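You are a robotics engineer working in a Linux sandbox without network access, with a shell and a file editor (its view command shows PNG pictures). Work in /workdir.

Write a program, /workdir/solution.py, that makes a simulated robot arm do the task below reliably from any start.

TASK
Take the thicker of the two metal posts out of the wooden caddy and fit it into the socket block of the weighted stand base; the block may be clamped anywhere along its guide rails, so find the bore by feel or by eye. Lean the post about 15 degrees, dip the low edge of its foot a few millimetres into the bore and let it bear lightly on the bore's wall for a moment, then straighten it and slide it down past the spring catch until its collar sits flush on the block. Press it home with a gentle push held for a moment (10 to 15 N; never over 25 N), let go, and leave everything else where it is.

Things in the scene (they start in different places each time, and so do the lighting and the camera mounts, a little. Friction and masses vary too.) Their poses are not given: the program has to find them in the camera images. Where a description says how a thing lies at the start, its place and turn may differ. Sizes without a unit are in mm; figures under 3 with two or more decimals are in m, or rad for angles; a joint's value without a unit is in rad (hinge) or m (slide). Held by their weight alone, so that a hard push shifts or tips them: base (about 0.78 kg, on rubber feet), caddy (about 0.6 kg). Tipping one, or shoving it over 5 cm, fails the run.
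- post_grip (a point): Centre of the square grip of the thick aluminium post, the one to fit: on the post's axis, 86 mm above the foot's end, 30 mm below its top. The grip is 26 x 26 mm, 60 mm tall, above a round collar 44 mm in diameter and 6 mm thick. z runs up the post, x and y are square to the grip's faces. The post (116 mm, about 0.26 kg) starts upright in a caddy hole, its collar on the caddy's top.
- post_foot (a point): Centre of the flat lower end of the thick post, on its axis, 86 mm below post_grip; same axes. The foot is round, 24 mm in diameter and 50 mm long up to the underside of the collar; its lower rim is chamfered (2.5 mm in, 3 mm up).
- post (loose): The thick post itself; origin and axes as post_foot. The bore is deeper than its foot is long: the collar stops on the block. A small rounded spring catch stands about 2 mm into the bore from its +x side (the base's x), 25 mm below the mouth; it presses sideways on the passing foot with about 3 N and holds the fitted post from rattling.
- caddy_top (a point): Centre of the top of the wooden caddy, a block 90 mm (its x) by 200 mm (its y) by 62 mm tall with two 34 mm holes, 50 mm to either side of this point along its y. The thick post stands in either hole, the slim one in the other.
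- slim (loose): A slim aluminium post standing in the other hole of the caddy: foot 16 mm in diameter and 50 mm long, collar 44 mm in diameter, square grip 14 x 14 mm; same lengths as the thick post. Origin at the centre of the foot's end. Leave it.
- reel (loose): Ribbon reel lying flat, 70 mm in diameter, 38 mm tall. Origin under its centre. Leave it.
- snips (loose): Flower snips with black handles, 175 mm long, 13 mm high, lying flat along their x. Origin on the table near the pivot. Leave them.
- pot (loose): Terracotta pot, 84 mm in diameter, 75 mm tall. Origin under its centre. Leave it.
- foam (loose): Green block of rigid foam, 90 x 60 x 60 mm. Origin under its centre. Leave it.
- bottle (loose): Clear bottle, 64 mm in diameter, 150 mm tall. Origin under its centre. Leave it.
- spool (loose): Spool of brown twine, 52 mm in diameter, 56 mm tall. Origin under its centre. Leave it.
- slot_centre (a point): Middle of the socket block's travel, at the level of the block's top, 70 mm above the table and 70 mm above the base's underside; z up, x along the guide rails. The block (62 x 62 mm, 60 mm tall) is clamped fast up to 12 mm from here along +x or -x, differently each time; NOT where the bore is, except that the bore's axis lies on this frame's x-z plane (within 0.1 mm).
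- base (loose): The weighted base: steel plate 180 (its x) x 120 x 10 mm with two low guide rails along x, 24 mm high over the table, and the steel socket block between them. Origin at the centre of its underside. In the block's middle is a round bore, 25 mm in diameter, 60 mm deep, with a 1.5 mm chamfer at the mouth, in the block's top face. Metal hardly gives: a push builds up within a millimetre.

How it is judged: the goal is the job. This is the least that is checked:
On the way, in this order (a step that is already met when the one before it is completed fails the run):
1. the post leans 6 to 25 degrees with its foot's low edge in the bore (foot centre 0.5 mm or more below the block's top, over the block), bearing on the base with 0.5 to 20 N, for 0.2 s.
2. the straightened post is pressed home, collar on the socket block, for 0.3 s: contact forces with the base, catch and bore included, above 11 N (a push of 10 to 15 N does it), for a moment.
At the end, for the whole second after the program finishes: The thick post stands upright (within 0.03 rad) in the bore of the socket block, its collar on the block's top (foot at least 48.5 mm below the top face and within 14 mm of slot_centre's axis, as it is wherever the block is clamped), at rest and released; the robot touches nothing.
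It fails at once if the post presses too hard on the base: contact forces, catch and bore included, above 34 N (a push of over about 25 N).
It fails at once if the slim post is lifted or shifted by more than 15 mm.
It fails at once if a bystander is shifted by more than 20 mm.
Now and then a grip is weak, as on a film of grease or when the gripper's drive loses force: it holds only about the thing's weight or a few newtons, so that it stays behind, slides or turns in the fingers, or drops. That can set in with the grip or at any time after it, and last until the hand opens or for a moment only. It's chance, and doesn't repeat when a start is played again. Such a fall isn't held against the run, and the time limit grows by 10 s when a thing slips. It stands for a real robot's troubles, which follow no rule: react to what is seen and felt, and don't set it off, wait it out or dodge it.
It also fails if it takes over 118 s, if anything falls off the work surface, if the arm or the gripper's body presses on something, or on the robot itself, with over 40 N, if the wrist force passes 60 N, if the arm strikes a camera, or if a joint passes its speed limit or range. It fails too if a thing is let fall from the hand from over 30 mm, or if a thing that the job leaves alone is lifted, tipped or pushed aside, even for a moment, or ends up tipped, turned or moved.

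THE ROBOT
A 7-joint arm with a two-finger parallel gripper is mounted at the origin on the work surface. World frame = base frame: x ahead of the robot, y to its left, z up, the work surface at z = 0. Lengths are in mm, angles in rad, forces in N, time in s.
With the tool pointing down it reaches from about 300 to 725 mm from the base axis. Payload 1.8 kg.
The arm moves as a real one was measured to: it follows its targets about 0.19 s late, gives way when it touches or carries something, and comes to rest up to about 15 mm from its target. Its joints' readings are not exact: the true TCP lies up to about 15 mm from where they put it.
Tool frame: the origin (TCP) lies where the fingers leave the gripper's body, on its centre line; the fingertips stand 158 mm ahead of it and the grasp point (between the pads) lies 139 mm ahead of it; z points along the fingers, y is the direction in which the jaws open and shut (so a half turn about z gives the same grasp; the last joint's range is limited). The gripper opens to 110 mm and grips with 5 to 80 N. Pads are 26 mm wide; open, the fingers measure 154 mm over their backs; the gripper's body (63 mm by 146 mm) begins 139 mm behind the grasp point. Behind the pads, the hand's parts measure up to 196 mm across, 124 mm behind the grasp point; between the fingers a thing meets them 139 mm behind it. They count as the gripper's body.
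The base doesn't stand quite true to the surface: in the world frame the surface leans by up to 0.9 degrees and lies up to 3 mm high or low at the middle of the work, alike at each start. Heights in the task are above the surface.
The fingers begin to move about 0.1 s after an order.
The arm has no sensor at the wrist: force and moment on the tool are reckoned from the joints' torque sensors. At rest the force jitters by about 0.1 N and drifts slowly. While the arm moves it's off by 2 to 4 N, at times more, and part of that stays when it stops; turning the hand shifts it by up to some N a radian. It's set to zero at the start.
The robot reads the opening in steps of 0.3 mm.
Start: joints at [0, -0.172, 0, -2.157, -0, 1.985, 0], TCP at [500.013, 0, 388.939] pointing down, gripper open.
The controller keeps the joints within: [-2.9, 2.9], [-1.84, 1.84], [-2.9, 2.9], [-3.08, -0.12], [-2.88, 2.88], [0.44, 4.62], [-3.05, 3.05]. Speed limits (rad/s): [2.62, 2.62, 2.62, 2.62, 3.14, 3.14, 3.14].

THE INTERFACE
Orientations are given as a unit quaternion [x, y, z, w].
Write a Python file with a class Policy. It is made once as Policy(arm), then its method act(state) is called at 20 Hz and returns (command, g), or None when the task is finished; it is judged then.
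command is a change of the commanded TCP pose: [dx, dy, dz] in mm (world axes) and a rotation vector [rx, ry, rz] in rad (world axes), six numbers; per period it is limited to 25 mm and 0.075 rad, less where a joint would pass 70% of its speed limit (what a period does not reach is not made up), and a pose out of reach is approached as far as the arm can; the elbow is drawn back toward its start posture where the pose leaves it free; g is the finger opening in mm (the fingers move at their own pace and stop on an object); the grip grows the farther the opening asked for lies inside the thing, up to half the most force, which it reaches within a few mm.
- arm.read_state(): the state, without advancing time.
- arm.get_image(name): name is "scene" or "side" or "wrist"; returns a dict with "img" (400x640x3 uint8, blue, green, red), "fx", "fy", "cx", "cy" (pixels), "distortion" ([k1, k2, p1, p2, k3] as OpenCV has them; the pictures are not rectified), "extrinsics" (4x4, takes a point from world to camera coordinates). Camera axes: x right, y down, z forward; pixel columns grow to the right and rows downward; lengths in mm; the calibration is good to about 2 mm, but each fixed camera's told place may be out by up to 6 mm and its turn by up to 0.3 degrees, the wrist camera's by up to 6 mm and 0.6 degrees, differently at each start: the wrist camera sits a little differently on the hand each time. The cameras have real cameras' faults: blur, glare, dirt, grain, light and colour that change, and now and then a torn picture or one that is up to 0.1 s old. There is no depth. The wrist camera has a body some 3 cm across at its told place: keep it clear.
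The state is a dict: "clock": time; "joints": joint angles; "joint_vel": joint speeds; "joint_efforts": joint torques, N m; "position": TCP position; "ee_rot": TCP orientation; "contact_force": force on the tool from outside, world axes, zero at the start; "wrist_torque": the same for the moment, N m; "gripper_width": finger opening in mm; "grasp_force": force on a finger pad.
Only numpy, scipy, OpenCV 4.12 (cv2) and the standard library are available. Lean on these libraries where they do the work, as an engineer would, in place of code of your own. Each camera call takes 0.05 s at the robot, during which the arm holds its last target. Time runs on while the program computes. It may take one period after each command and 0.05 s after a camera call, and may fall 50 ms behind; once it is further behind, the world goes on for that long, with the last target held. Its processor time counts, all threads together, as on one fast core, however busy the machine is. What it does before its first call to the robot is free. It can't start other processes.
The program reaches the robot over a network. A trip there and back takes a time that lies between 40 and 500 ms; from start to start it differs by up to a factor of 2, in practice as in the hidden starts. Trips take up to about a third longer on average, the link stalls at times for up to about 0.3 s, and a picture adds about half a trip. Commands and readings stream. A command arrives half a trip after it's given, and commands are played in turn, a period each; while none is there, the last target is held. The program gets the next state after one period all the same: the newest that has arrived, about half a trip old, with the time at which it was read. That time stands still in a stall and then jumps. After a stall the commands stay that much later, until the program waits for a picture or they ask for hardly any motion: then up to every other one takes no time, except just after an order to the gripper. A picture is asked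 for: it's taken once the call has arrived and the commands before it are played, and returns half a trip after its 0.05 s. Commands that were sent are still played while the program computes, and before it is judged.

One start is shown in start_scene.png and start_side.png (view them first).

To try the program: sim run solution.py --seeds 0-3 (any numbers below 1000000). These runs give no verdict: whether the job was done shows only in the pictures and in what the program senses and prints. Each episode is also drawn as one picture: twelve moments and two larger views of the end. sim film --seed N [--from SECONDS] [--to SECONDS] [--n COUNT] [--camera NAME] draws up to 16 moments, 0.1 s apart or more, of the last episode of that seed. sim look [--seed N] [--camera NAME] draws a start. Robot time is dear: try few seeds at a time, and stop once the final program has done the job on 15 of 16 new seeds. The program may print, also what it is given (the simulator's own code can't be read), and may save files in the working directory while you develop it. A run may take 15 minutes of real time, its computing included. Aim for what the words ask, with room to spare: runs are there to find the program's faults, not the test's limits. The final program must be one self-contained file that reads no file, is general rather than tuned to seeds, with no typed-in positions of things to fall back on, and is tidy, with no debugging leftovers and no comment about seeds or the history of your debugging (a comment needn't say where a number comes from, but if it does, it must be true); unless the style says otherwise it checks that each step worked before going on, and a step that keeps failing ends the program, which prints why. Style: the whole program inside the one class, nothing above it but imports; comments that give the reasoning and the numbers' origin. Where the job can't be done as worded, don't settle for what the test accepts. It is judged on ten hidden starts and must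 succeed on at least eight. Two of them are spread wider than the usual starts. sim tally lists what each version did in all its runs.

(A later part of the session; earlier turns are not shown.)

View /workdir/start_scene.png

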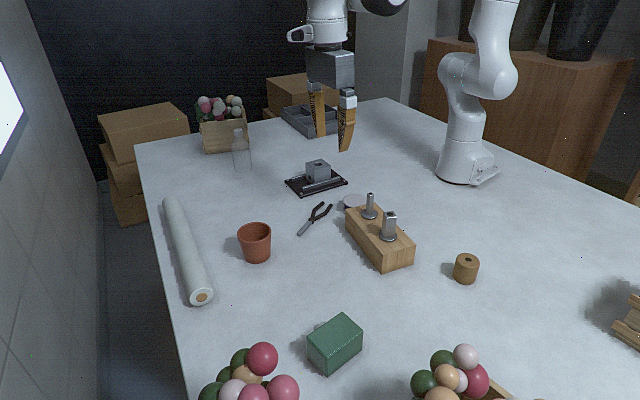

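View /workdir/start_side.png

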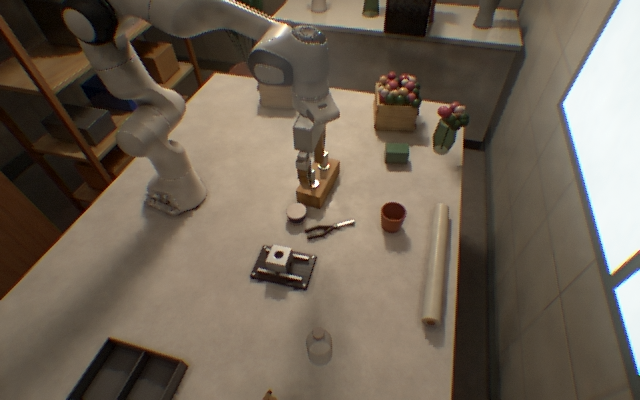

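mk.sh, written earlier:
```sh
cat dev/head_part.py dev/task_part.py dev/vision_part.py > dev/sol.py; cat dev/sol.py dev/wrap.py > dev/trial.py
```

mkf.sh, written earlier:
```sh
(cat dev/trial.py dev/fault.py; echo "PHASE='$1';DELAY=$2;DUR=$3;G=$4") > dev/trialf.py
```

```bash
cd /workdir; ls -la . dev data | head -100; cat dev/head_part.py
```

```bash
cd /workdir; cat dev/task_part.py
```

```bash
cd /workdir; cat dev/vision_part.py; cat dev/wrap.py dev/mk.sh dev/mkf.sh; sim tally
```

```text
.:
total 9224
drwxr-xr-x  6 agent agent    4096 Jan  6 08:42 .
drwxr-xr-x 23 root  root     4096 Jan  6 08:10 ..
-rw-r--r--  1 agent agent 3752400 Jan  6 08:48 a.png
-rw-r--r--  1 agent agent  907148 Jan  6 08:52 b.png
-rw-r--r--  1 agent agent 3392594 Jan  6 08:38 c.png
-rw-r--r--  1 agent agent  515729 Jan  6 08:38 d.png
drwxr-xr-x  2 agent agent    4096 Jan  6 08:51 data
drwxr-xr-x  2 agent agent    4096 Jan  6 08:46 dev
drwxr-xr-x  2 agent agent    4096 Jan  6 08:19 looks
-rw-r--r--  1 agent agent   15019 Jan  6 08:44 out1.txt
drwxr-xr-x  2 agent agent    4096 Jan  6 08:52 pics
-rw-r--r--  1 agent agent  486993 Jan  1  1970 start_scene.png
-rw-r--r--  1 agent agent  337029 Jan  1  1970 start_side.png

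data:
total 245796
drwxr-xr-x 2 agent agent     4096 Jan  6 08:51 .
drwxr-xr-x 6 agent agent     4096 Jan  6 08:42 ..
-rw-r--r-- 1 agent agent  5283454 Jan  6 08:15 dith_1799223331009.pkl
-rw-r--r-- 1 agent agent 12682857 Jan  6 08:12 probe_1799223154810.pkl
-rw-r--r-- 1 agent agent 12682857 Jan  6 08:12 probe_1799223155490.pkl
-rw-r--r-- 1 agent agent 13291342 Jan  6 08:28 run_224089108.pkl
-rw-r--r-- 1 agent agent 12636536 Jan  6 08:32 run_224321712.pkl
-rw-r--r-- 1 agent agent 12666825 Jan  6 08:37 run_224638657.pkl
-rw-r--r-- 1 agent agent 12729065 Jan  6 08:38 run_224704337.pkl
-rw-r--r-- 1 agent agent 12819236 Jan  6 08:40 run_224840094.pkl
-rw-r--r-- 1 agent agent 17081207 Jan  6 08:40 run_224857721.pkl
-rw-r--r-- 1 agent agent 17090642 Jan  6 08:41 run_224863476.pkl
-rw-r--r-- 1 agent agent 12745864 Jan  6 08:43 run_224996746.pkl
-rw-r--r-- 1 agent agent 12774723 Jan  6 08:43 run_224998978.pkl
-rw-r--r-- 1 agent agent 12782909 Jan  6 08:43 run_225000892.pkl
-rw-r--r-- 1 agent agent 12801540 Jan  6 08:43 run_225002488.pkl
-rw-r--r-- 1 agent agent 12808561 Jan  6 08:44 run_225067528.pkl
-rw-r--r-- 1 agent agent 17144378 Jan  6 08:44 run_225093254.pkl
-rw-r--r-- 1 agent agent 12777730 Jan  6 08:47 run_225234987.pkl
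-rw-r--r-- 1 agent agent 14401781 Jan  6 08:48 run_225289343.pkl
-rw-r--r-- 1 agent agent 11368596 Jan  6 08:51 run_225519450.pkl
-rw-r--r-- 1 agent agent   769983 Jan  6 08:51 shot_225484_9.pkl
-rw-r--r-- 1 agent agent   769983 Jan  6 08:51 shot_225487_10.pkl
-rw-r--r-- 1 agent agent   769983 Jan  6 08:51 shot_225490_11.pkl
-rw-r--r-- 1 agent agent   769983 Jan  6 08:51 shot_225518_12.pkl

dev:
total 348
drwxr-xr-x 2 agent agent  4096 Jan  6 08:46 .
drwxr-xr-x 6 agent agent  4096 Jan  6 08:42 ..
-rw-r--r-- 1 agent agent  2382 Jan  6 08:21 armsim.py
-rw-r--r-- 1 agent agent  3583 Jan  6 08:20 co.py
-rw-r--r-- 1 agent agent   829 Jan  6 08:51 fault.py
-rw-r--r-- 1 agent agent  3222 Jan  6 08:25 fing.py
-rw-r--r-- 1 agent agent  4835 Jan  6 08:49 head_part.py
-rw-r--r-- 1 agent agent  1444 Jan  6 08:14 kin.py
-rw-r--r-- 1 agent agent   113 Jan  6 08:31 mk.sh
-rw-r--r-- 1 agent agent    88 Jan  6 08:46 mkf.sh
-rw-r--r-- 1 agent agent  2013 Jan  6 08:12 probe.py
-rw-r--r-- 1 agent agent  2741 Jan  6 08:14 probe2.py
-rw-r--r-- 1 agent agent  1649 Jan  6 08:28 show.py
-rw-r--r-- 1 agent agent 52752 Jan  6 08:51 sol.py
-rw-r--r-- 1 agent agent   813 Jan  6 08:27 t1.py
-rw-r--r-- 1 agent agent   893 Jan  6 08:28 t2.py
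-rw-r--r-- 1 agent agent   755 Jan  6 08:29 t3.py
-rw-r--r-- 1 agent agent  1103 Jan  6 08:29 t4.py
-rw-r--r-- 1 agent agent   688 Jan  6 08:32 t5.py
-rw-r--r-- 1 agent agent  1268 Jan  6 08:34 t6.py
-rw-r--r-- 1 agent agent  1321 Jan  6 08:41 t7.py
-rw-r--r-- 1 agent agent  1060 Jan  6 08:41 t8.py
-rw-r--r-- 1 agent agent 37090 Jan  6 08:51 task_part.py
-rw-r--r-- 1 agent agent 53930 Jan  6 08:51 trial.py
-rw-r--r-- 1 agent agent 54796 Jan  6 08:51 trialf.py
-rw-r--r-- 1 agent agent  2544 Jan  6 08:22 tune.py
-rw-r--r-- 1 agent agent  1010 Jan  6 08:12 v1.py
-rw-r--r-- 1 agent agent   947 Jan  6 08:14 v2.py
-rw-r--r-- 1 agent agent   712 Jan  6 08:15 v3.py
-rw-r--r-- 1 agent agent   833 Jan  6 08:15 v4.py
-rw-r--r-- 1 agent agent  1828 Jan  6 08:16 v5.py
-rw-r--r-- 1 agent agent   746 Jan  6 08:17 v6.py
-rw-r--r-- 1 agent agent  1393 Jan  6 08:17 v7.py
-rw-r--r-- 1 agent agent   730 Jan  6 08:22 v8.py
-rw-r--r-- 1 agent agent   852 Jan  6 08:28 v9.py
-rw-r--r-- 1 agent agent 10827 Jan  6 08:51 vision_part.py
-rw-r--r-- 1 agent agent  1178 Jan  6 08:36 wrap.py
from types import SimpleNamespace

import cv2
import numpy as np
from numpy.linalg import inv, norm, pinv
from scipy import ndimage
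from scipy.optimize import least_squares
from scipy.signal import fftconvolve
from scipy.spatial.transform import Rotation


class Policy:
    """Takes the thick post from the caddy and fits it, lean first, into the socket block.

    The joint readings are up to 15 mm out, so every fine position is taken from the wrist
    camera close up, post and bore in the same picture, and the block's height is felt.
    The job is written as generators: each yield is one control period. Poses are 4x4
    matrices in mm. A post's frame is post_grip's: centre of the grip, z up the post.
    """

    PERIOD = 0.05

    # Sizes from the task's description.
    TIP, PAD = 158.0, 13.0                          # fingertips ahead of the TCP; half a pad
    GRIP, TOP, COLLAR, FOOT = 26.0, 30.0, -30.0, -86.0    # grip's side; heights on the post
    FOOT_LENGTH, FOOT_FLAT = 50.0, 9.5              # FOOT_FLAT: radius inside the chamfer
    CADDY_TOP, BLOCK_TOP = 62.0, 70.0
    SLOPE = np.arctan2(22 - 13, 60)                 # fallen, it rests on its collar and its top
    WEIGHT = 2.55                                   # 0.26 kg

    # Sizes measured in wrist pictures.
    TAPER = 0.47        # a finger thickens by this much per mm back from its tip
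    BODY_ROW = 335      # the gripper's body may fill the picture below this row
    BEVEL = 1.0         # the top faces of the posts and of the block end this far inside
    DISC = 0.3          # radius of the dark disc on a post's top, over the grip's side

    # Choices.
    OPEN, SHUT = 60.0, 14.0     # 17 mm to spare on each side; full force, yet none on the slim post
    STRADDLE = 36.0             # clear of the 26 mm grip, but over the 44 mm collar
    LEAN = np.radians(15)
    DIP = 3.0                   # foot's centre below the mouth; at this lean it wedges at about 7
    BEARING = 2.5               # on the bore's wall; the base weighs 7.6 N and must not skid
    PRESS = 12.5                # the middle of 10 to 15 N

    # The arm as a spring with dry friction in its joints. These values reproduce its
    # recorded answers to test moves; LINKS is the Franka geometry (a, d, quarter turns).
    LINKS = ((0, 0.333, 0), (0, 0, -1), (0, 0.316, 1), (0.0825, 0, 1),
             (-0.0825, 0.384, -1), (0, 0, 1), (0.088, 0, 1))
    JOINT_SPRING = np.array([40, 30, 50, 25, 35, 25, 10.0])     # N m / rad
    TOOL_SPRING = np.array([400, 400, 400, 15, 15, 15.0])       # N / m, N m / rad
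    FRICTION = np.array([0.7, 1.2, 0.6, 1.1, 0.9, 0.7, 0.4])    # N m
    DITHER = FRICTION * [1, 1, 1, 1, -1, -1, 0.7]   # signs that shake the post's foot little
    LAG = 12                    # periods from a command to seeing its effect: link plus arm
    METRES = np.array([1e-3, 1e-3, 1e-3, 1, 1, 1])

    class Setback(Exception):
        """A step failed while the post is supported or out of the hand: let go and start over."""

    def __init__(self, arm):
        self.arm = arm
        self.steps = None
        self.wrenches = []
        self.opening = 110.0
        self.trim = np.zeros(6)     # integrated pose error
        self.push = np.zeros(3)     # force to exert with the post's foot
        self.tracking = True        # False in contact, where a pose error must not be fought
        self.still = False          # True pauses the dither
        self.held = None            # the post's pose in the hand
        self.bore = None            # at the mouth; z up, x away from the robot
        self.dipped = False         # the leaning step is done and the foot is in the bore
        self.depth_slack = 0.0      # how well the foot's depth in the bore is known

    def act(self, state):
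        self.read(state)
        if self.steps is None:
            self.goal = self.sent = self.hand
            self.goals = [self.goal]
            self.steps = self.job()
        try:
            if self.held is not None and state["gripper_width"] < self.GRIP - 7:
                self.held = None
                self.steps.throw(self.Setback("the post slipped out of the fingers"))
            else:
                next(self.steps)
        except StopIteration:
            return None
        except RuntimeError as reason:
            print(f"Stopped: {reason}.")
            return None
        return self.command(), self.opening

    def read(self, state):
        self.state = state
        self.hand = self.pose(state["position"], Rotation.from_quat(state["ee_rot"]).as_rotvec())
        force = np.asarray(state["contact_force"])
        moment = state["wrist_torque"] - np.cross(self.hand[:3, 2] * 0.139, force)  #DEV
        self.wrenches.append(np.r_[force, moment])

    def note(self, *a):  #DEV
        pass  #DEV
```

```text
    # ------------------------------------------------------------------- the job

    def job(self):
        yield from self.survey()
        post = yield from self.choose_post()
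        for _ in range(5):
            try:
                if post is None:
                    post = yield from self.regroup()
                yield from self.grasp(post)
                if not self.dipped:
                    yield from self.lift()
                    yield from self.carry()
                    yield from self.enter()
                yield from self.press()
                yield from self.finish()
                print("Done: the post is seated in the bore and released.")
                return
            except self.Setback as reason:
                print(f"Setback: {reason}.")
                post = None
        raise RuntimeError("five attempts failed")

    def survey(self):
        """Calibrate the wrist camera and list likely places of the caddy and the base."""
        first = self.arm.get_image("wrist")
        self.told_mount = self.mount = first["extrinsics"] @ self.hand
        # From 520 mm up the wrist camera overlooks the whole reach.
        yield from self.move(self.downward((430, 0, 520), 0), speed=220)
        yield from self.rest()
        second = self.arm.get_image("wrist")
        self.calibrate([self.make_view(shot, True) for shot in (first, second)])
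        views = [self.make_view(second, True)]
        views += [self.make_view(self.arm.get_image(name), False) for name in ("scene", "side")]
        plate = self.rectangle(180, 120, 8)
        self.caddies = self.locate(views, self.caddy_layers())
        self.bases = self.locate(views, [("dark", plate), ("edge", plate),
                                         ("edge", self.rectangle(61, 61, self.BLOCK_TOP))])

    def choose_post(self):
        """Look down on the caddy and tell the thick post from the slim one."""
        self.opening = 100.0
        for guess in self.caddies:
            yield from self.move(self.overhead(guess[:3, 3], 370, self.facing(guess, np.pi)), speed=250)
            for _ in range(2):
                view = yield from self.look()
                yaws = self.heading(guess) + np.radians(np.arange(-12, 13, 1.5))
                caddy, score = self.search(view, self.caddy_layers(), guess[:3, 3], 54, 1.5, yaws)
                holes = [self.apply(caddy, (0, y, 0)) for y in (-50, 50)]
                top, yaws = self.CADDY_TOP + 66, np.radians(np.arange(0, 90, 5))
                thick, slim = ([self.search(view, self.post_layers(side, top), hole, 12, 0.6, yaws)
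                                for hole in holes] for side in (self.GRIP, 14))
                # Each hole holds one of the two, so both holes vote.
                votes = [thick[0][1] + slim[1][1], thick[1][1] + slim[0][1]]
                self.note('caddy', caddy[:3, 3], np.degrees(self.heading(caddy)), score, [t[1] for t in thick], [t[1] for t in slim])  #DEV
                if score > 0.25 and abs(votes[0] - votes[1]) > 0.08:
                    # The caddy is dark too, but the base cannot stand where it does.
                    self.bases = [b for b in self.bases if norm((b - caddy)[:2, 3]) > 100]
                    self.caddy, self.slim = caddy, slim[np.argmin(votes)][0]
                    self.home = thick[np.argmax(votes)][0] @ self.pose((0, 0, top - self.TOP))
                    return self.home
        raise RuntimeError("cannot make out the caddy and its two posts")

    def grasp(self, post):
        """Close in on a standing post by eye, feel for its collar, and grip just above that."""
        self.opening = self.OPEN
        yield from self.move(self.over_collar(post, 95, self.facing(post, np.pi / 2)), speed=140)
        post = yield from self.observe(lambda view: self.see_standing_post(view, post, 8), "the post")
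        yield from self.move(self.over_collar(post, 75), speed=60)
        yield from self.move(self.over_collar(post, 20), speed=60, guarded=True)
        post = yield from self.observe(lambda view: self.see_standing_post(view, post, 4), "the post")
        yield from self.move(self.over_collar(post, 15), speed=30)
        yield from self.settle(1.5)
        # Depth by eye wavers by several mm with the light, so the height is felt.
        self.opening = self.STRADDLE
        if not (yield from self.touch_down(40)):
            raise self.Setback("the fingertips found no collar")
        rise = self.apply(self.hand, (0, 0, self.TIP))[2] - self.COLLAR - post[2, 3]
        self.note('collar', rise, self.felt())  #DEV
        if rise > 14:
            raise self.Setback("the fingertips stopped short of the collar")
        post = self.pose((0, 0, rise)) @ post
        yield from self.move(self.over_collar(post, 4), speed=30)
        self.tracking = True
        yield from self.settle(1.5)
        yield from self.close()
        # The pads centre the post and square it; along them it stays as it stood.
        seen = inv(self.hand) @ post
        pitch = np.arctan2(seen[0, 2], -seen[2, 2])
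        self.held = self.pose((seen[0, 3], 0, seen[2, 3]), (0, -pitch, 0)) @ self.downward((0, 0, 0), 0)
        self.note('held prior', self.held[:3, 3], np.degrees(self.held[:2, 2]))  #DEV
        self.held, _ = self.fit_held((yield from self.look()), [self.pose((x, 0, 0)) for x in np.arange(-4, 4.1, 0.5)])

    def close(self):
        self.opening, self.tracking = self.SHUT, False
        yield from self.wait(1.0)
        width, force = self.state["gripper_width"], self.state["grasp_force"]
        self.note('grip', width, force)  #DEV
        # The pads give about 1 mm each at the full 40 N.
        if not self.GRIP - 5 < width < self.GRIP + 3 or force < 20:
            raise self.Setback(f"a poor grip, {width:.1f} mm wide with {force:.0f} N")

    def lift(self):
        """Lift while the foot is still in its hole, see that the post came along, then clear."""
        stood = self.hand @ self.held
        self.tracking = True
        yield from self.move(self.raised(32), speed=60)
        _, slid = yield from self.check_hold(refine=True)
        if slid > 3:
            self.tracking = False
            yield from self.move(stood @ inv(self.held), speed=40)
            yield from self.wait(0.6)
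            raise self.Setback(f"the post slid {slid:.0f} mm in the fingers")
        # The slim post's top is 128 mm above the table, and the foot stood at 12 mm or less.
        yield from self.move(self.raised(122), speed=130)

    def carry(self):
        """Bring the post over the base and find the block on it."""
        for base in self.bases:
            self.block = base @ self.pose((0, 0, self.BLOCK_TOP))
            x, y = base[:2, 3]
            self.bore = self.pose((x, y, self.BLOCK_TOP), (0, 0, np.arctan2(y, x)))
            yield from self.move(self.at_bore(forward=-65, up=95), speed=200)
            if (yield from self.find_block(45, 5, refine=True)):
                self.bases = [base]
                return
        raise RuntimeError("cannot make out the socket block")

    def enter(self):
        for _ in range(3):
            entered = ((yield from self.feel_block()) and (yield from self.dip())
                       and (yield from self.slide()))
            if entered:
                return
            print("The post did not go in; backing out.")
            self.push, self.tracking, self.dipped = np.zeros(3), False, False
            yield from self.move(self.raised(25 - self.foot_in_bore()[2]), speed=40)
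            self.tracking = True
        raise RuntimeError("the post would not enter the bore")

    def feel_block(self):
        """Set the leaning foot's low edge down beside the bore, and look again from there."""
        # The top face runs from 14 to 31 mm off the bore's axis; aim the low edge between.
        beside = dict(forward=-22.5, side=-self.FOOT_FLAT, lean=self.LEAN)
        yield from self.move(self.at_bore(up=32, **beside), speed=70)
        if not (yield from self.find_block(12, 5)):
            return False
        yield from self.move(self.at_bore(up=20, **beside), speed=30)
        yield from self.settle(1.5)
        if not (yield from self.touch_down(40)):
            return False
        view, _ = yield from self.check_hold()
        self.note('touch', self.foot_in_bore(), self.felt())  #DEV
        self.block[2, 3] = self.foot()[2] - self.FOOT_FLAT * np.sin(self.LEAN)
        self.depth_slack = 2.0
        if not (self.see_block(view, 10, 0.1) or (yield from self.find_block(10, 0.1))):
            return False
        yield from self.move(self.at_bore(up=8, **beside), speed=40)
        self.tracking = True
        return True

    def touch_down(self, travel):
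        """Go down at 10 mm/s until the hand stays behind its goal.

        The force reading is 2 to 4 N off in motion, but the arm is a spring of about
        0.55 N/mm, so a lasting lag is the surer sign of a light touch.
        """
        self.tracking = False
        for _ in range(round(travel / 0.5)):
            self.goal = self.raised(-0.5)
            yield
            if self.hand[2, 3] - self.goals[-self.LAG][2, 3] > 2.5:
                yield from self.wait(0.7)
                if self.hand[2, 3] - self.goal[2, 3] > 4.5:
                    return True
        return False

    def dip(self):
        """Dip the low edge into the bore and bear on the wall on that side."""
        # Leaning, the foot has a mm of play either way about a point 1 mm off the axis.
        yield from self.move(self.at_bore(side=-1, up=6, lean=self.LEAN), speed=30)
        yield from self.settle(0.8)
        self.note('hover', self.foot_in_bore(), self.felt(1))  #DEV
        yield from self.move(self.at_bore(side=-1, up=-self.DIP, lean=self.LEAN), speed=10)
        self.tracking = False
        yield from self.wait(0.7)
        self.note('dipped', self.foot_in_bore(), self.felt())  #DEV
        yield from self.ramp(self.bore[:3, :3] @ [0, self.BEARING, -0.5])
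        yield from self.wait(1.2)
        self.note('bearing', self.foot_in_bore(), self.felt(.4))  #DEV
        yield from self.check_hold()
        # With no wall to stop it, this push would carry the foot some 8 mm aside.
        forward, side, up = self.foot_in_bore()
        self.dipped = up < -1.5 and np.hypot(forward, side) < 4.5
        return self.dipped

    def slide(self):
        """Straighten about the foot, then slide down past the catch at 15 mm/s."""
        self.push = np.array([0, 0, -1.0])
        yield from self.move(self.at_bore(up=-6), speed=22)
        yield from self.wait(0.6)
        self.note('straight', self.foot_in_bore(), self.felt())  #DEV
        for count in range(62):
            # A lag of 22 mm is the 9 mm due to the speed plus a push of 7 N.
            if self.hand[2, 3] - self.goal[2, 3] < 22:
                self.goal = self.raised(-0.75)
            if count > 20:
                self.give_way()
            yield
        for _ in range(self.LAG + 6):
            self.give_way()
            yield
        self.note('slid', self.foot_in_bore(), self.felt())  #DEV
        if self.foot_in_bore()[2] > -20:
            yield from self.check_hold()
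        return self.foot_in_bore()[2] < -20

    def give_way(self, along=0.0):
        """Let the goal follow the hand: the bore knows its place and tilt better than we do."""
        tip = self.pose(self.working_point())
        gap = self.difference(self.hand @ tip, self.goal @ tip) * [0.04, 0.04, along, 0.04, 0.04, 0]
        gap[2] = max(gap[2], -0.5)
        self.goal = self.shifted(self.goal @ tip, gap) @ inv(tip)

    def press(self):
        """Press home, hold, and check the force and the depth."""
        yield from self.ramp([0, 0, -self.PRESS - self.WEIGHT], yielding=True)
        for _ in range(20):
            self.give_way(0.1)
            yield
        # The spring model and the force reading are each good to about 1 N: meet halfway.
        self.push[2] -= np.clip((self.PRESS - self.felt(0.4)[2]) / 2, -1.5, 1.5)
        yield from self.wait(0.4)
        yield from self.check_hold()
        force, depth = self.felt()[2], -self.foot_in_bore()[2]
        self.note('pressed', self.foot_in_bore(), self.felt(), self.push[2] + self.WEIGHT, self.hand[2, 3] - self.goal[2, 3])  #DEV
        yield from self.ramp([0, 0, -self.WEIGHT], rate=20)
        if force < 9 or depth < self.FOOT_LENGTH - self.depth_slack:
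            raise self.Setback(f"not pressed home, {depth:.1f} mm deep with {force:.1f} N")

    def finish(self):
        """Let go, rise, and see that the post stayed in the bore."""
        left = self.hand @ self.held
        yield from self.let_go()
        post = yield from self.observe(lambda view: self.see_standing_post(view, left, 3), "the post")
        if norm(post[:2, 3] - left[:2, 3]) > 8 or self.state["grasp_force"] > 1:
            raise self.Setback("the post moved when it was let go")

    def let_go(self):
        self.opening, self.push, self.held, self.still = self.OPEN, np.zeros(3), None, False
        yield from self.wait(0.9)
        self.note('released', self.felt())  #DEV
        self.goal, self.tracking = self.hand, True
        yield from self.move(self.goal @ self.pose((0, 0, -80)), speed=90)

    # ------------------------------------------------------------ after a setback

    def regroup(self):
        """Open the hand, rise and find the post; returns it standing, ready to be grasped."""
        lost_at = self.hand[:3, 3] * [1, 1, 0]
        yield from self.let_go()
        if self.bore is not None and norm((self.bore[:3, 3] - lost_at)[:2]) < 50:
            # It may have stopped at the catch, 25 mm short of home; look halfway between.
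            post = yield from self.look_for_post(self.bore @ self.pose((0, 0, -self.FOOT - 38)))
            if post is not None:
                return post
        self.dipped = False
        if norm((self.home[:3, 3] - lost_at)[:2]) < 60:
            post = yield from self.look_for_post(self.home)
            if post is not None:
                return post
        return (yield from self.recover_fallen(lost_at))

    def look_for_post(self, place):
        target = self.over_collar(place, 105, self.facing(place, np.pi / 2))
        rise = self.apply(target, (0, 0, self.TIP))[2] - self.apply(self.goal, (0, 0, self.TIP))[2]
        yield from self.move(self.raised(max(rise, 0)), speed=150)
        yield from self.move(target, speed=200)
        for _ in range(2):
            post = self.see_standing_post((yield from self.look()), place, 12, turn=45)
            if post is not None:
                return post
        return None

    def recover_fallen(self, lost_at):
        """Search the table around where the post fell; it may have landed standing or lying."""
        radial = np.arctan2(lost_at[1], lost_at[0])
        for shift in (0, 130, -130):
            self.opening = 110.0
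            spot = np.clip(norm(lost_at) + shift, 375, 720) * lost_at / norm(lost_at)
< truncated lines 291-424 >
...hat much wider than it reads
        edges = []
        for side in (-1, 1):
            front, back = (self.PAD, side * half, self.TIP), (-self.PAD, side * half, self.TIP)
            outer = (self.PAD, side * (half + 58 * self.TAPER), self.TIP - 58)
            edges += [self.line(front, back, 1), self.line(front, outer, 1.5),
                      self.line(back, (-self.PAD, side * half, 80))]
        edges = np.vstack(edges)
        edges = np.c_[self.apply(self.told_mount, edges[:, :3]), edges[:, 3:] @ self.told_mount[:3, :3].T]
        # The mount is out by up to 6 mm and 0.6 degrees, some 9 mm at the fingertips.
        shifts = np.array([self.pose((x, y, z)) for x in range(-9, 10) for y in range(-9, 10)
                           for z in (-5, 0, 5)])
        rough = shifts[sum(self.scan(view, shifts, edges) for view in views).argmax()]
        fix, support = self.fit(lambda _: [(view, np.eye(4), edges) for view in views],
                                rough, (4, 4, 4, 0.006, 0.006, 0.006))
        self.note('mount', self.difference(fix, np.eye(4)), support)  #DEV
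        if support < 0.3:
            raise RuntimeError("the wrist camera cannot make out the fingers")
        self.mount = fix @ self.told_mount

    def locate(self, views, layers):
        """The three best separate places for a thing within the arm's reach, best first."""
        xs, ys = np.arange(160, 780, 4.0), np.arange(-560, 560, 4.0)
        yaws = np.radians(np.arange(0, 180, 6))
        # The cameras disagree by several mm, so each one's peaks are widened before adding.
        score = sum(ndimage.maximum_filter(self.match(view, layers, xs, ys, yaws), (1, 3, 3))
                    for view in views)
        x, y = np.meshgrid(xs, ys)
        score[:, (np.hypot(x, y) < 280) | (np.hypot(x, y) > 780)] = 0
        places = []
        for _ in range(3):
            k, j, i = np.unravel_index(score.argmax(), score.shape)
            places.append(self.pose((xs[i], ys[j], 0), (0, 0, yaws[k])))
            self.note('locate', xs[i], ys[j], np.degrees(yaws[k]), score.max() / 3)  #DEV
            score[:, np.hypot(x - xs[i], y - ys[j]) < 70] = 0
        return places

    def caddy_layers(self):
        top = self.rectangle(90, 200, self.CADDY_TOP)
        collars = np.vstack([self.circle(22, self.CADDY_TOP + 6, y) for y in (-50, 50)])
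        return [("wood", top), ("edge", top), ("metal", collars)]

    def post_layers(self, side, top):
        face = side - 2 * self.BEVEL
        return [("dark", self.circle(self.DISC * side, top)),
                ("edge", self.rectangle(face, face, top, 1)), ("edge", self.circle(22, top - 62))]

    def top_edges(self):
        face = self.GRIP - 2 * self.BEVEL
        return np.vstack([self.circle(self.DISC * self.GRIP, self.TOP, count=60),
                          self.rectangle(face, face, self.TOP, 3)])

    def post_sight(self, view, frame, post):
        """The post's edges that this view can show, in the form that fit() takes."""
        to_camera, free = frame @ post, view.bare.copy()
        top = self.visible(view, free, to_camera, self.top_edges())
        self.hide(view, free, to_camera, self.box(13, 13, self.COLLAR, self.TOP))
        # The collar's upper and lower rims blur into one edge, taken at half its thickness.
        collar = self.visible(view, free, to_camera, self.circle(22, self.COLLAR - 3, count=90))
        return view, frame, np.vstack([top, collar])

    def held_sight(self, view, post):
        """Held, the post also shows where its front face meets the collar, whatever lies behind."""
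        half = self.GRIP / 2
        root = self.line((half, -9, self.COLLAR), (half, 9, self.COLLAR), 0.8)
        return view, self.mount, np.vstack([self.post_sight(view, self.mount, post)[2], root])

    def see_standing_post(self, view, guess, depth_sigma, turn=21):
        yaws = self.heading(guess) + np.radians(np.arange(-turn, turn + 1, 3))
        layers = self.post_layers(self.GRIP, guess[2, 3] + self.TOP)[:2]
        post, score = self.search(view, layers, guess[:3, 3], 16, 0.5, yaws)
        post[2, 3] = guess[2, 3]
        post, support = self.fit(lambda p: [self.post_sight(view, view.from_world, p)], post,
                                 (5, 5, depth_sigma, 0.02, 0.02, 0.1))
        self.note('post', post[:3, 3], np.degrees(post[:2, 2]), np.degrees(self.heading(post)), score, support)  #DEV
        # An empty hole adds up to about 0.7, the post to 1.2 or more.
        return post if score + support > 0.95 else None

    def see_lying_post(self, view, around, reach, step):
        """Level pose of a post lying on the table (origin under the grip, x to its top); score."""
        # The rails and the wood's grain would pass for the post's long sides.
        self.hide(view, view.free, view.from_world @ self.bases[0], self.box(90, 60, 0, 24))
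        self.hide(view, view.free, view.from_world @ self.caddy, self.box(45, 100, 0, self.CADDY_TOP))
        z = 28      # about the height of the lying post's outline
        sides, ends = [], [self.line((30, -13, z), (30, 13, z)), self.line((-86, -10, z), (-86, 10, z))]
        for side in (-1, 1):
            sides += [self.line((-28, 13 * side, z), (30, 13 * side, z)),
                      self.line((-84, 12 * side, z), (-38, 12 * side, z))]
            ends += [self.line((x, 13 * side, z), (x, 22 * side, z)) for x in (-30, -36)]
        lying, score = self.search(view, [("edge", np.vstack(sides)), ("edge", np.vstack(ends))],
                                   around, reach, step, np.radians(np.arange(0, 360, 5)))
        self.note('lying', lying[:3, 3], np.degrees(self.heading(lying)), score)  #DEV
        return lying, score

    def fit_held(self, view, changes):
        """The post's pose in the hand and its support, from the best of these changes to it."""
        tries = self.held @ np.array(changes)
        start = tries[self.scan(view, self.mount @ tries, self.held_sight(view, self.held)[2]).argmax()]
        # Apparent sizes are a poor guide to depth, so the fit must leave that alone.
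        held, support = self.fit(lambda p: [self.held_sight(view, p)], start,
                                 (1.5, 1, 0.05, 0.004, 0.012, 0.02), (3, 2.5, 2))
        self.note('held', held[:3, 3], np.degrees(held[:2, 2]), 'foot', self.apply(held, (0, 0, self.FOOT)), support)  #DEV
        return held, support

    def check_hold(self, refine=False):
        """Look at the post in the hand. Returns the view and how far the post has slipped.

        The collar is hard to tell from the steel block, so refining the pose is left to
        pictures with wood or the table behind it.
        """
        view = yield from self.look()
        top, support = self.fit(
            lambda p: [(view, self.mount, self.visible(view, view.bare, self.mount @ p, self.top_edges()))],
            self.held, (2, 1, 0.05, 1e-4, 1e-4, 0.02), (4, 3, 2))
        self.note('top', (top - self.held)[:2, 3], support)  #DEV
        slipped = 0.0
        # The top's bearing repeats to 0.3 mm; a slide of 3 mm turns it by more than 1 mm.
        if support < 0.45 or norm((top - self.held)[:2, 3]) > 1.0:
            # Between the pads the post can pitch, and slide until its collar meets the fingertips.
            room = self.TIP + self.COLLAR - self.held[2, 3]
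            held, support = self.fit_held(view, [
                self.pose(rotvec=(0, pitch, 0)) @ self.pose((0, 0, -slide))
                for slide in np.arange(room - 1, room + 52) for pitch in np.linspace(-0.35, 0.35, 41)])
            slipped = norm(self.apply(held, (0, 0, self.FOOT)) - self.working_point())
            if support > 0.35 and slipped > 2:
                print(f"The post slipped {slipped:.0f} mm in the fingers.")
                self.held, self.depth_slack = held, 5.0
            else:
                slipped = 0.0
        elif refine:
            self.held, _ = self.fit_held(view, [np.eye(4)])
        bulk = np.vstack([self.circle(22, self.COLLAR - 6)[:, :3], self.box(13, 13, self.COLLAR, self.TOP)])
        self.hide(view, view.free, self.mount @ self.held, bulk)
        return view, slipped

    def see_block(self, view, reach, depth_sigma):
        """Update the block and the bore from a view; False if they cannot be made out."""
        top, face = self.block[2, 3], 62 - 1.5 * self.BEVEL     # the bevel shows in part
        # The mouth's edge is somewhere on the chamfer, 12.5 to 14 mm out, as the light falls.
        layers = [("dark", self.circle(13.2, top)), ("edge", self.rectangle(face, face, top, 1))]
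        yaws = self.heading(self.block) + np.radians(np.arange(-12, 13, 2))
        block, score = self.search(view, layers, self.block[:3, 3], reach, 0.7, yaws)
        block[2, 3] = top
        edges = np.vstack([self.rectangle(face, face, 0), self.circle(13.2, -0.7, count=60)])
        block, support = self.fit(
            lambda b: [(view, view.from_world, self.visible(view, view.free, view.from_world @ b, edges))],
            block, (5, 5, depth_sigma, 0.005, 0.005, 0.05), (3, 2, 1.5))
        self.note('block', block[:3, 3], np.degrees(self.heading(block)), score, support)  #DEV
        if score < 0.3 or support < 0.3:
            return False
        self.block, self.bore[:3, 3] = block, block[:3, 3]
        return True

    def find_block(self, reach, depth_sigma, refine=False):
        for _ in range(2):
            view, _ = yield from self.check_hold(refine)
            if self.see_block(view, reach, depth_sigma):
                return True
        return False

    # -------------------------------------------------------------------- motion

    def wait(self, seconds):
        for _ in range(round(seconds / self.PERIOD)):
            yield

    def rest(self):
        """Let the arm catch up and the dither die away, for a sharp picture."""
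        yield from self.wait(0.3)
        self.still = True
        yield from self.wait(0.35)
        self.still = False

    def working_point(self):
        """In the hand's frame: the post's foot, or else the fingertips."""
        if self.held is None:
            return np.array([0, 0, self.TIP])
        return self.apply(self.held, (0, 0, self.FOOT))

    def move(self, target, speed, guarded=False):
        """Ease the goal to a pose, the working point going straight at a mean speed in mm/s."""
        tip = self.pose(self.working_point())
        start, before = self.goal @ tip, self.felt()
        step = self.difference(target @ tip, start)
        length = max(norm(step[:3]), 220 * norm(step[3:]))      # the foot is 220 mm from the TCP
        count = int(length / speed / self.PERIOD) + 6
        for share in (1 - np.cos(np.linspace(0, np.pi, count + 1)[1:])) / 2:
            self.goal = self.shifted(start, step * share) @ inv(tip)
            yield
            if guarded and self.felt()[2] - before[2] > 9:
                self.goal = self.hand
                raise self.Setback("the fingers met something on the way down")

    def settle(self, tolerance):
        """Give the servo up to 3 s to bring the working point within tolerance of its goal."""
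        tip, errors = self.working_point(), []
        for _ in range(60):
            errors.append(norm(self.apply(self.goal, tip) - self.apply(self.hand, tip)))
            if len(errors) > self.LAG and np.mean(errors[-4:]) < tolerance:
                break
            yield
        self.note('settle', len(errors) * .05, errors[-1])  #DEV

    def ramp(self, force, rate=8.0, yielding=False):
        """Change the push at a rate in N/s, slowly enough that a sudden slip is no blow."""
        count = int(norm(force - self.push) / rate / self.PERIOD) + 2
        for self.push in np.linspace(self.push, force, count):
            if yielding:
                self.give_way(0.1)
            yield

    def jacobian(self):
        frame, axes, origins = np.eye(4), [], []
        for (length, offset, twist), angle in zip(self.LINKS, self.state["joints"]):
            frame = (frame @ self.pose((length, 0, 0), (twist * np.pi / 2, 0, 0))
                     @ self.pose((0, 0, offset), (0, 0, angle)))
            axes.append(frame[:3, 2])
            origins.append(frame[:3, 3])
        return np.vstack([np.cross(axes, self.hand[:3, 3] / 1000 - origins).T, np.transpose(axes)])

    def feedback(self):
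        """A mild PI correction, against the goal of LAG periods ago; it fades in fast moves."""
        if not self.tracking:
            return self.trim
        before, due, after = (self.goals[max(len(self.goals) - 1 - self.LAG + k, 0)] for k in (-4, 0, 4))
        error = self.difference(due, self.hand)
        error *= min(1, 8 / (norm(error[:3]) + 1e-9))
        error /= 1 + (norm(after[:3, 3] - before[:3, 3]) / 6) ** 2
        if not self.still:
            limit = np.array([25, 25, 25, 0.06, 0.06, 0.06])
            self.trim = np.clip(self.trim + 0.5 * self.PERIOD * error, -limit, limit)
        return self.trim + 0.5 * error

    def command(self):
        """The step to send: the goal, plus the spring's stretch for the torques that we want.

        Friction alone would leave the foot some 5 mm off. A joint that should move gets its
        friction paid; one that should not gets a 5 Hz dither of about the same size, which
        keeps it from sticking and shakes the foot by some tenths of a mm.
        """
        self.goals.append(self.goal)
        jacobian = self.jacobian()
        to_joints = pinv(jacobian)
        velocity = self.difference(self.goal, self.goals[-2]) * self.METRES / self.PERIOD
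        moving = np.tanh(to_joints @ velocity / 0.03)
        torque = 0.75 * self.FRICTION * moving
        if not self.still:
            # Under the friction in contact, so that it does not tap; none in fast moves.
            strength = (1.2 if self.tracking else 0.85) * np.clip(2 - norm(velocity[:3]) / 0.06, 0, 1)
            sign = 1 if len(self.goals) % 4 < 2 else -1
            torque += sign * strength * self.DITHER * (1 - 0.6 * abs(moving))
        if self.held is not None:
            # The post's centre of mass is 23 mm below the grip's centre.
            for height, force in ((-23, [0, 0, self.WEIGHT]), (self.FOOT, self.push)):
                lever = self.hand[:3, :3] @ self.apply(self.held, (0, 0, height)) / 1000
                torque += jacobian.T @ np.r_[force, np.cross(lever, force)]
        spring = np.diag(self.JOINT_SPRING) + jacobian.T * self.TOOL_SPRING @ jacobian
        offset = jacobian @ np.linalg.solve(spring, torque) / self.METRES + self.feedback()

        # What the controller clips is lost for good, so keep inside its limits ourselves.
        step = self.difference(self.shifted(self.goal, offset), self.sent)
        step /= max(1, norm(step[:3]) / 24.9, norm(step[3:]) / 0.0745,
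                    abs(to_joints @ (step * self.METRES)).max() / 0.07)
        self.sent = self.shifted(self.sent, step)
        return step
```

```text
    # ------------------------------------------------------------------ geometry

    @staticmethod
    def pose(position=(0, 0, 0), rotvec=(0, 0, 0)):
        matrix = np.eye(4)
        matrix[:3, :3] = cv2.Rodrigues(np.array(rotvec, float))[0]
        matrix[:3, 3] = position
        return matrix

    @staticmethod
    def apply(matrix, points):
        return np.asarray(points, float) @ matrix[:3, :3].T + matrix[:3, 3]

    @staticmethod
    def difference(to, start):
        """Shift and rotation vector, world axes, that take one pose to another."""
        turn = Rotation.from_matrix(to[:3, :3] @ start[:3, :3].T).as_rotvec()
        return np.r_[to[:3, 3] - start[:3, 3], turn]

    def shifted(self, matrix, step):
        """The inverse of difference()."""
        moved = self.pose(rotvec=step[3:]) @ matrix
        moved[:3, 3] = matrix[:3, 3] + step[:3]
        return moved

    @staticmethod
    def heading(matrix):
        return np.arctan2(matrix[1, 0], matrix[0, 0])

    @staticmethod
    def box(half_x, half_y, bottom, top):
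        return np.array([(x, y, z) for x in (-half_x, half_x) for y in (-half_y, half_y)
                         for z in (bottom, top)])

    # An edge model is an array of rows (x, y, z, direction along the edge).

    @staticmethod
    def line(start, end, spacing=2.0):
        start, span = np.array(start, float), np.subtract(end, start)
        length = norm(span)
        count = max(int(length / spacing), 2)
        along = (np.arange(count)[:, None] + 0.5) / count
        return np.c_[start + along * span, np.tile(span / length, (count, 1))]

    def rectangle(self, size_x, size_y, z, spacing=2.0):
        corners = [(sx * size_x / 2, sy * size_y / 2, z)
                   for sx, sy in ((1, -1), (1, 1), (-1, 1), (-1, -1), (1, -1))]
        return np.vstack([self.line(a, b, spacing) for a, b in zip(corners, corners[1:])])

    @staticmethod
    def circle(radius, z, y=0.0, count=40):
        angle = np.arange(count) * 2 * np.pi / count
        cos, sin, zero = np.cos(angle), np.sin(angle), np.zeros(count)
        return np.c_[radius * cos, radius * sin + y, zero + z, -sin, cos, zero]

    # -------------------------------------------------------------------- vision

    def make_view(self, shot, on_hand):
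        smooth = cv2.GaussianBlur(shot["img"].astype(np.float32), (0, 0), 0.8)
        view = SimpleNamespace(
            focal=np.array([shot["fx"], shot["fy"]]), centre=np.array([shot["cx"], shot["cy"]]),
            distortion=np.asarray(shot["distortion"]), from_world=np.asarray(shot["extrinsics"]),
            # Logarithms make contrast independent of exposure; the offset tames dark grain.
            log=np.log(smooth + 0.12 * smooth.mean() + 2),
            slope=[cv2.Sobel(smooth, -1, *axis, scale=1 / 8) for axis in ((1, 0), (0, 1))],
            free=np.ones(smooth.shape[:2], np.uint8))
        view.grain = 3 * np.median(norm(view.slope[0][::4, ::4], axis=2)) + 0.3
        if on_hand:
            view.hand = inv(view.from_world) @ self.told_mount
            view.from_world = self.mount @ inv(view.hand)
            view.width = self.state["gripper_width"]
            for side in (-1, 1):
                self.hide(view, view.free, self.mount, self.finger_corners(side, view.width))
            view.free[self.BODY_ROW:] = 0
            view.bare = view.free.copy()
        return view

    @staticmethod
    def project(view, points):
        """Pixels of points in camera coordinates (cv2.projectPoints is slow on whole grids)."""
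        flat = points[..., :2] / np.maximum(points[..., 2:], 1)
        x, y = flat[..., :1], flat[..., 1:]
        r2 = np.minimum(x * x + y * y, 2)
        k1, k2, p1, p2, k3 = view.distortion
        gain = 1 + r2 * (k1 + r2 * (k2 + r2 * k3)) + 2 * p1 * y + 2 * p2 * x
        return (flat * gain + r2 * [p2, p1]) * view.focal + view.centre

    def hide(self, view, free, to_camera, corners):
        """Strike a convex body, with a margin for blur, from a mask of free pixels."""
        pixels = self.project(view, self.apply(to_camera, corners))
        hull = cv2.convexHull(np.rint(pixels).astype(np.int32))
        cv2.fillConvexPoly(free, hull, 0)
        cv2.polylines(free, [hull], True, 0, 5)

    def finger_corners(self, side, width):
        return [(x, side * (width / 2 + y), z) for x in (-self.PAD, self.PAD)
                for y, z in ((0, self.TIP), (0, 20), (self.TAPER * (self.TIP - 20), 20))]

    def match(self, view, layers, xs, ys, yaws):
        """Score of a level object at every (yaw, y, x), by the directions of its edges.

        Each layer is (cue, edges at one height). The picture is redrawn as seen from straight
        above at that height, so that the search is a correlation. Cue "edge" accepts any
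        contrast, "dark" wants the inside darker, "wood" wants it redder than the outside.
        """
        step = xs[1] - xs[0]
        score = 0
        for cue, edges in layers:
            half = int(np.hypot(edges[:, 0], edges[:, 1]).max() / step) + 2
            x, y = np.meshgrid(*(a[0] + step * np.arange(-half, len(a) + half) for a in (xs, ys)))
            plane = np.dstack([x, y, np.full_like(x, edges[0, 2])])
            pixels = self.project(view, self.apply(view.from_world, plane)).astype(np.float32)
            top = cv2.remap(view.log, pixels, None, cv2.INTER_LINEAR, None, cv2.BORDER_REPLICATE)
            free = cv2.remap(view.free, pixels, None, cv2.INTER_NEAREST)
            if not free.any():
                score = score + np.zeros((len(yaws), len(ys), len(xs)))
                continue
            if cue != "edge":
                top = top @ np.float32({"dark": (0.4, 0.4, 0.4), "wood": (1, 0, -1), "metal": (-1, 0, 1)}[cue])
            slope = np.atleast_3d(cv2.Sobel(top, -1, 1, 0) + 1j * cv2.Sobel(top, -1, 0, 1))
            energy = (abs(slope) ** 2).sum(2)
            scale = energy + 0.5 * cv2.blur(energy, (7, 7)) + 4 * np.median(energy[free > 0]) + 1e-4
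            # Squaring a complex slope doubles its angle, which drops the contrast's sign.
            power = 2 if cue == "edge" else 1
            field = (slope ** power).sum(2) * free / scale ** (power / 2)

            turn = np.exp(1j * np.asarray(yaws))[:, None]
            spots = (edges[:, 0] + 1j * edges[:, 1]) * turn / step
            outward = (edges[:, 4] - 1j * edges[:, 3]) * turn
            kernel = np.zeros((len(yaws), 2 * half + 1, 2 * half + 1), np.complex64)
            cells = [half - np.rint(part).astype(int) for part in (spots.imag, spots.real)]
            np.add.at(kernel, (np.arange(len(yaws))[:, None], *cells), outward.conj() ** power)
            hits = fftconvolve(field[None].astype(np.complex64), kernel, "valid", axes=(1, 2))
            score = score + hits.real / len(edges)
        return score / len(layers)

    def search(self, view, layers, around, reach, step, yaws):
        """Best level pose within reach of a point, and its score from 0 to 1."""
        xs, ys = (c + np.arange(-reach, reach + step, step) for c in around[:2])
        score = self.match(view, layers, xs, ys, yaws)
        k, j, i = np.unravel_index(score.argmax(), score.shape)
        return self.pose((xs[i], ys[j], 0), (0, 0, yaws[k])), score.max()

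    def scan(self, view, to_cameras, edges):
        """Score of each of many poses: how much edge there is under the model, and along it."""
        def pixels(points):
            return self.project(view, points @ to_cameras[:, :3, :3].mT + to_cameras[:, None, :3, 3])

        spots = pixels(edges[:, :3])
        along = pixels(edges[:, :3] + edges[:, 3:]) - spots
        along /= norm(along, axis=2, keepdims=True) + 1e-9
        gx, gy = (cv2.remap(s, spots.astype(np.float32), None, cv2.INTER_LINEAR) for s in view.slope)
        across = ((gx * along[..., 1:] - gy * along[..., :1]) ** 2).sum(2)
        total = (gx * gx + gy * gy).sum(2)
        return ((2 * across - total) / (total + view.grain ** 2)).mean(1)

    def find_edges(self, view, to_camera, edges, reach):
        """For each model point: the nearest strong edge across it, its normal and a weight."""
        pixels = self.project(view, self.apply(to_camera, edges[:, :3]))
        along = self.project(view, self.apply(to_camera, edges[:, :3] + edges[:, 3:])) - pixels
        normal = along[:, ::-1] * [1, -1] / (norm(along, axis=1, keepdims=True) + 1e-9)
        offsets = np.arange(-reach - 1, reach + 1.01, 0.25)
        probes = (pixels[:, None] + offsets[:, None] * normal[:, None]).astype(np.float32)
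        slope = sum(cv2.remap(view.slope[a], probes, None, cv2.INTER_CUBIC) * normal[:, a, None, None]
                    for a in (0, 1))
        strength = norm(ndimage.uniform_filter1d(slope, 3, axis=0), axis=2)
        peaks = strength * (strength == ndimage.maximum_filter1d(strength, 5, axis=1))
        peaks[:, [0, -1]] = 0
        best = (peaks * np.exp(-0.5 * (offsets / reach) ** 2)).argmax(1)
        peak = peaks[np.arange(len(best)), best]
        return pixels + offsets[best, None] * normal, normal, peak ** 2 / (peak ** 2 + view.grain ** 2)

    def fit(self, sights, start, sigma, reaches=(4, 2.5, 1.5)):
        """Refine a pose until its edges lie on those seen, held near start by sigma (own axes).

        sights(pose) lists (view, matrix from the pose's parent frame to the camera, visible
        edges). Returns the pose and the share of the edges that the pictures bear out.
        """
        x = np.zeros(6)

        def place(x):
            return start @ self.pose(x[:3] * sigma[:3], x[3:] * sigma[3:])

        def misses(x, found):
            placed = place(x)
            return np.concatenate([
                ((self.project(view, self.apply(frame @ placed, edges[:, :3])) - seen) * normal).sum(1)
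                for view, frame, edges, seen, normal, _ in found])

        for reach in reaches:
            found = [(view, frame, edges, *self.find_edges(view, frame @ place(x), edges, reach))
                     for view, frame, edges in sights(place(x)) if len(edges) > 5]
            if not found:
                return start, 0.0
            weight = np.concatenate([item[-1] for item in found])

            def residuals(x):
                miss = misses(x, found)
                # Far misses are other things' edges: their pull fades (Geman-McClure).
                return np.r_[weight * miss / np.sqrt(1 + (2 * miss / reach) ** 2), x]

            x = least_squares(residuals, x, method="lm", ftol=1e-3, max_nfev=60).x
        return place(x), float(np.mean(weight * (abs(misses(x, found)) < 1)))

    def visible(self, view, free, to_camera, edges):
        pixels = self.project(view, self.apply(to_camera, edges[:, :3])).astype(np.float32)
        return edges[cv2.remap(free, pixels[None], None, cv2.INTER_NEAREST)[0] > 0]


import pickle as _pk, time as _t
_Base=Policy
class _Arm:
    def __init__(s,a,p): s.a=a;s.p=p
    def read_state(s): return s.a.read_state()
    def get_image(s,n):
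        im=s.a.get_image(n); s.p.imgs.append((n,im,s.a.read_state(),len(s.p.log))); return im
class Policy(_Base):
    def __init__(s,arm):
        s.log=[];s.imgs=[];s.notes=[];np.set_printoptions(precision=2,suppress=True,linewidth=200)
        super().__init__(_Arm(arm,s))
    def note(s,*a):
        l='%5.1f '%s.state['clock']+' '.join(str(np.round(x,2)) if not isinstance(x,str) else x for x in a);print(l);s.notes.append(l)
    def act(s,st):
        try: r=super().act(st)
        except Exception:
            import traceback;traceback.print_exc();r=None
        s.log.append(dict(st=dict(st),goal=s.goal,sent=s.sent,held=s.held,bore=np.eye(4) if s.bore is None else s.bore.copy(),push=s.push.copy(),trim=s.trim,w=s.wrenches[-1],unl=getattr(s,'unloaded',np.zeros(6)),g=s.opening))
        if r is None:
            fn=f'data/run_{int(_t.time()*1000)%10**9}.pkl';print(fn)
            _pk.dump(dict(log=s.log,imgs=s.imgs,notes=s.notes,mount=s.mount,told=s.told_mount),open(fn,'wb'))
        return r
cat dev/head_part.py dev/task_part.py dev/vision_part.py > dev/sol.py; cat dev/sol.py dev/wrap.py > dev/trial.py
(cat dev/trial.py dev/fault.py; echo "PHASE='$1';DELAY=$2;DUR=$3;G=$4") > dev/trialf.py
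version 1, dev/probe.py: 2 runs, on seeds 0-1; peak wrist force 1 N, highest fall 0 mm, largest shift of a thing to be left alone 0 mm
version 2, dev/probe2.py: 1 runs, on seeds 4; peak wrist force 2 N, highest fall 0 mm, largest shift of a thing to be left alone 0 mm
version 3, dev/trial.py: 1 runs, on seeds 2; peak wrist force 10 N, highest fall 0 mm, largest shift of a thing to be left alone 0 mm
version 4, dev/trial.py: 1 runs, on seeds 1; peak wrist force 14 N, highest fall 0 mm, largest shift of a thing to be left alone 0 mm
version 5, dev/trial.py: 2 runs, on seeds 21,28; peak wrist force 14 N, highest fall 0 mm, largest shift of a thing to be left alone 0 mm
version 6, dev/trial.py: 3 runs, on seeds 100-102; peak wrist force 13 N, highest fall 0 mm, largest shift of a thing to be left alone 1 mm
version 7, dev/trial.py: 6 runs, on seeds 103-108; peak wrist force 14 N, highest fall 0 mm, largest shift of a thing to be left alone 0 mm
version 8, dev/trialf.py: 1 runs, on seeds 110; peak wrist force 13 N, highest fall 0 mm, largest shift of a thing to be left alone 0 mm
version 9, dev/trialf.py: 1 runs, on seeds 111; peak wrist force 6 N, highest fall 104 mm, largest shift of a thing to be left alone 0 mm
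version 10, dev/trialf.py: 1 runs, on seeds 111; peak wrist force 6 N, highest fall 124 mm, largest shift of a thing to be left alone 0 mm
version 11, dev/trialf.py: 1 runs, on seeds 111; peak wrist force 6 N, highest fall 138 mm, largest shift of a thing to be left alone 0 mm
The program as it stands hasn't run.
```

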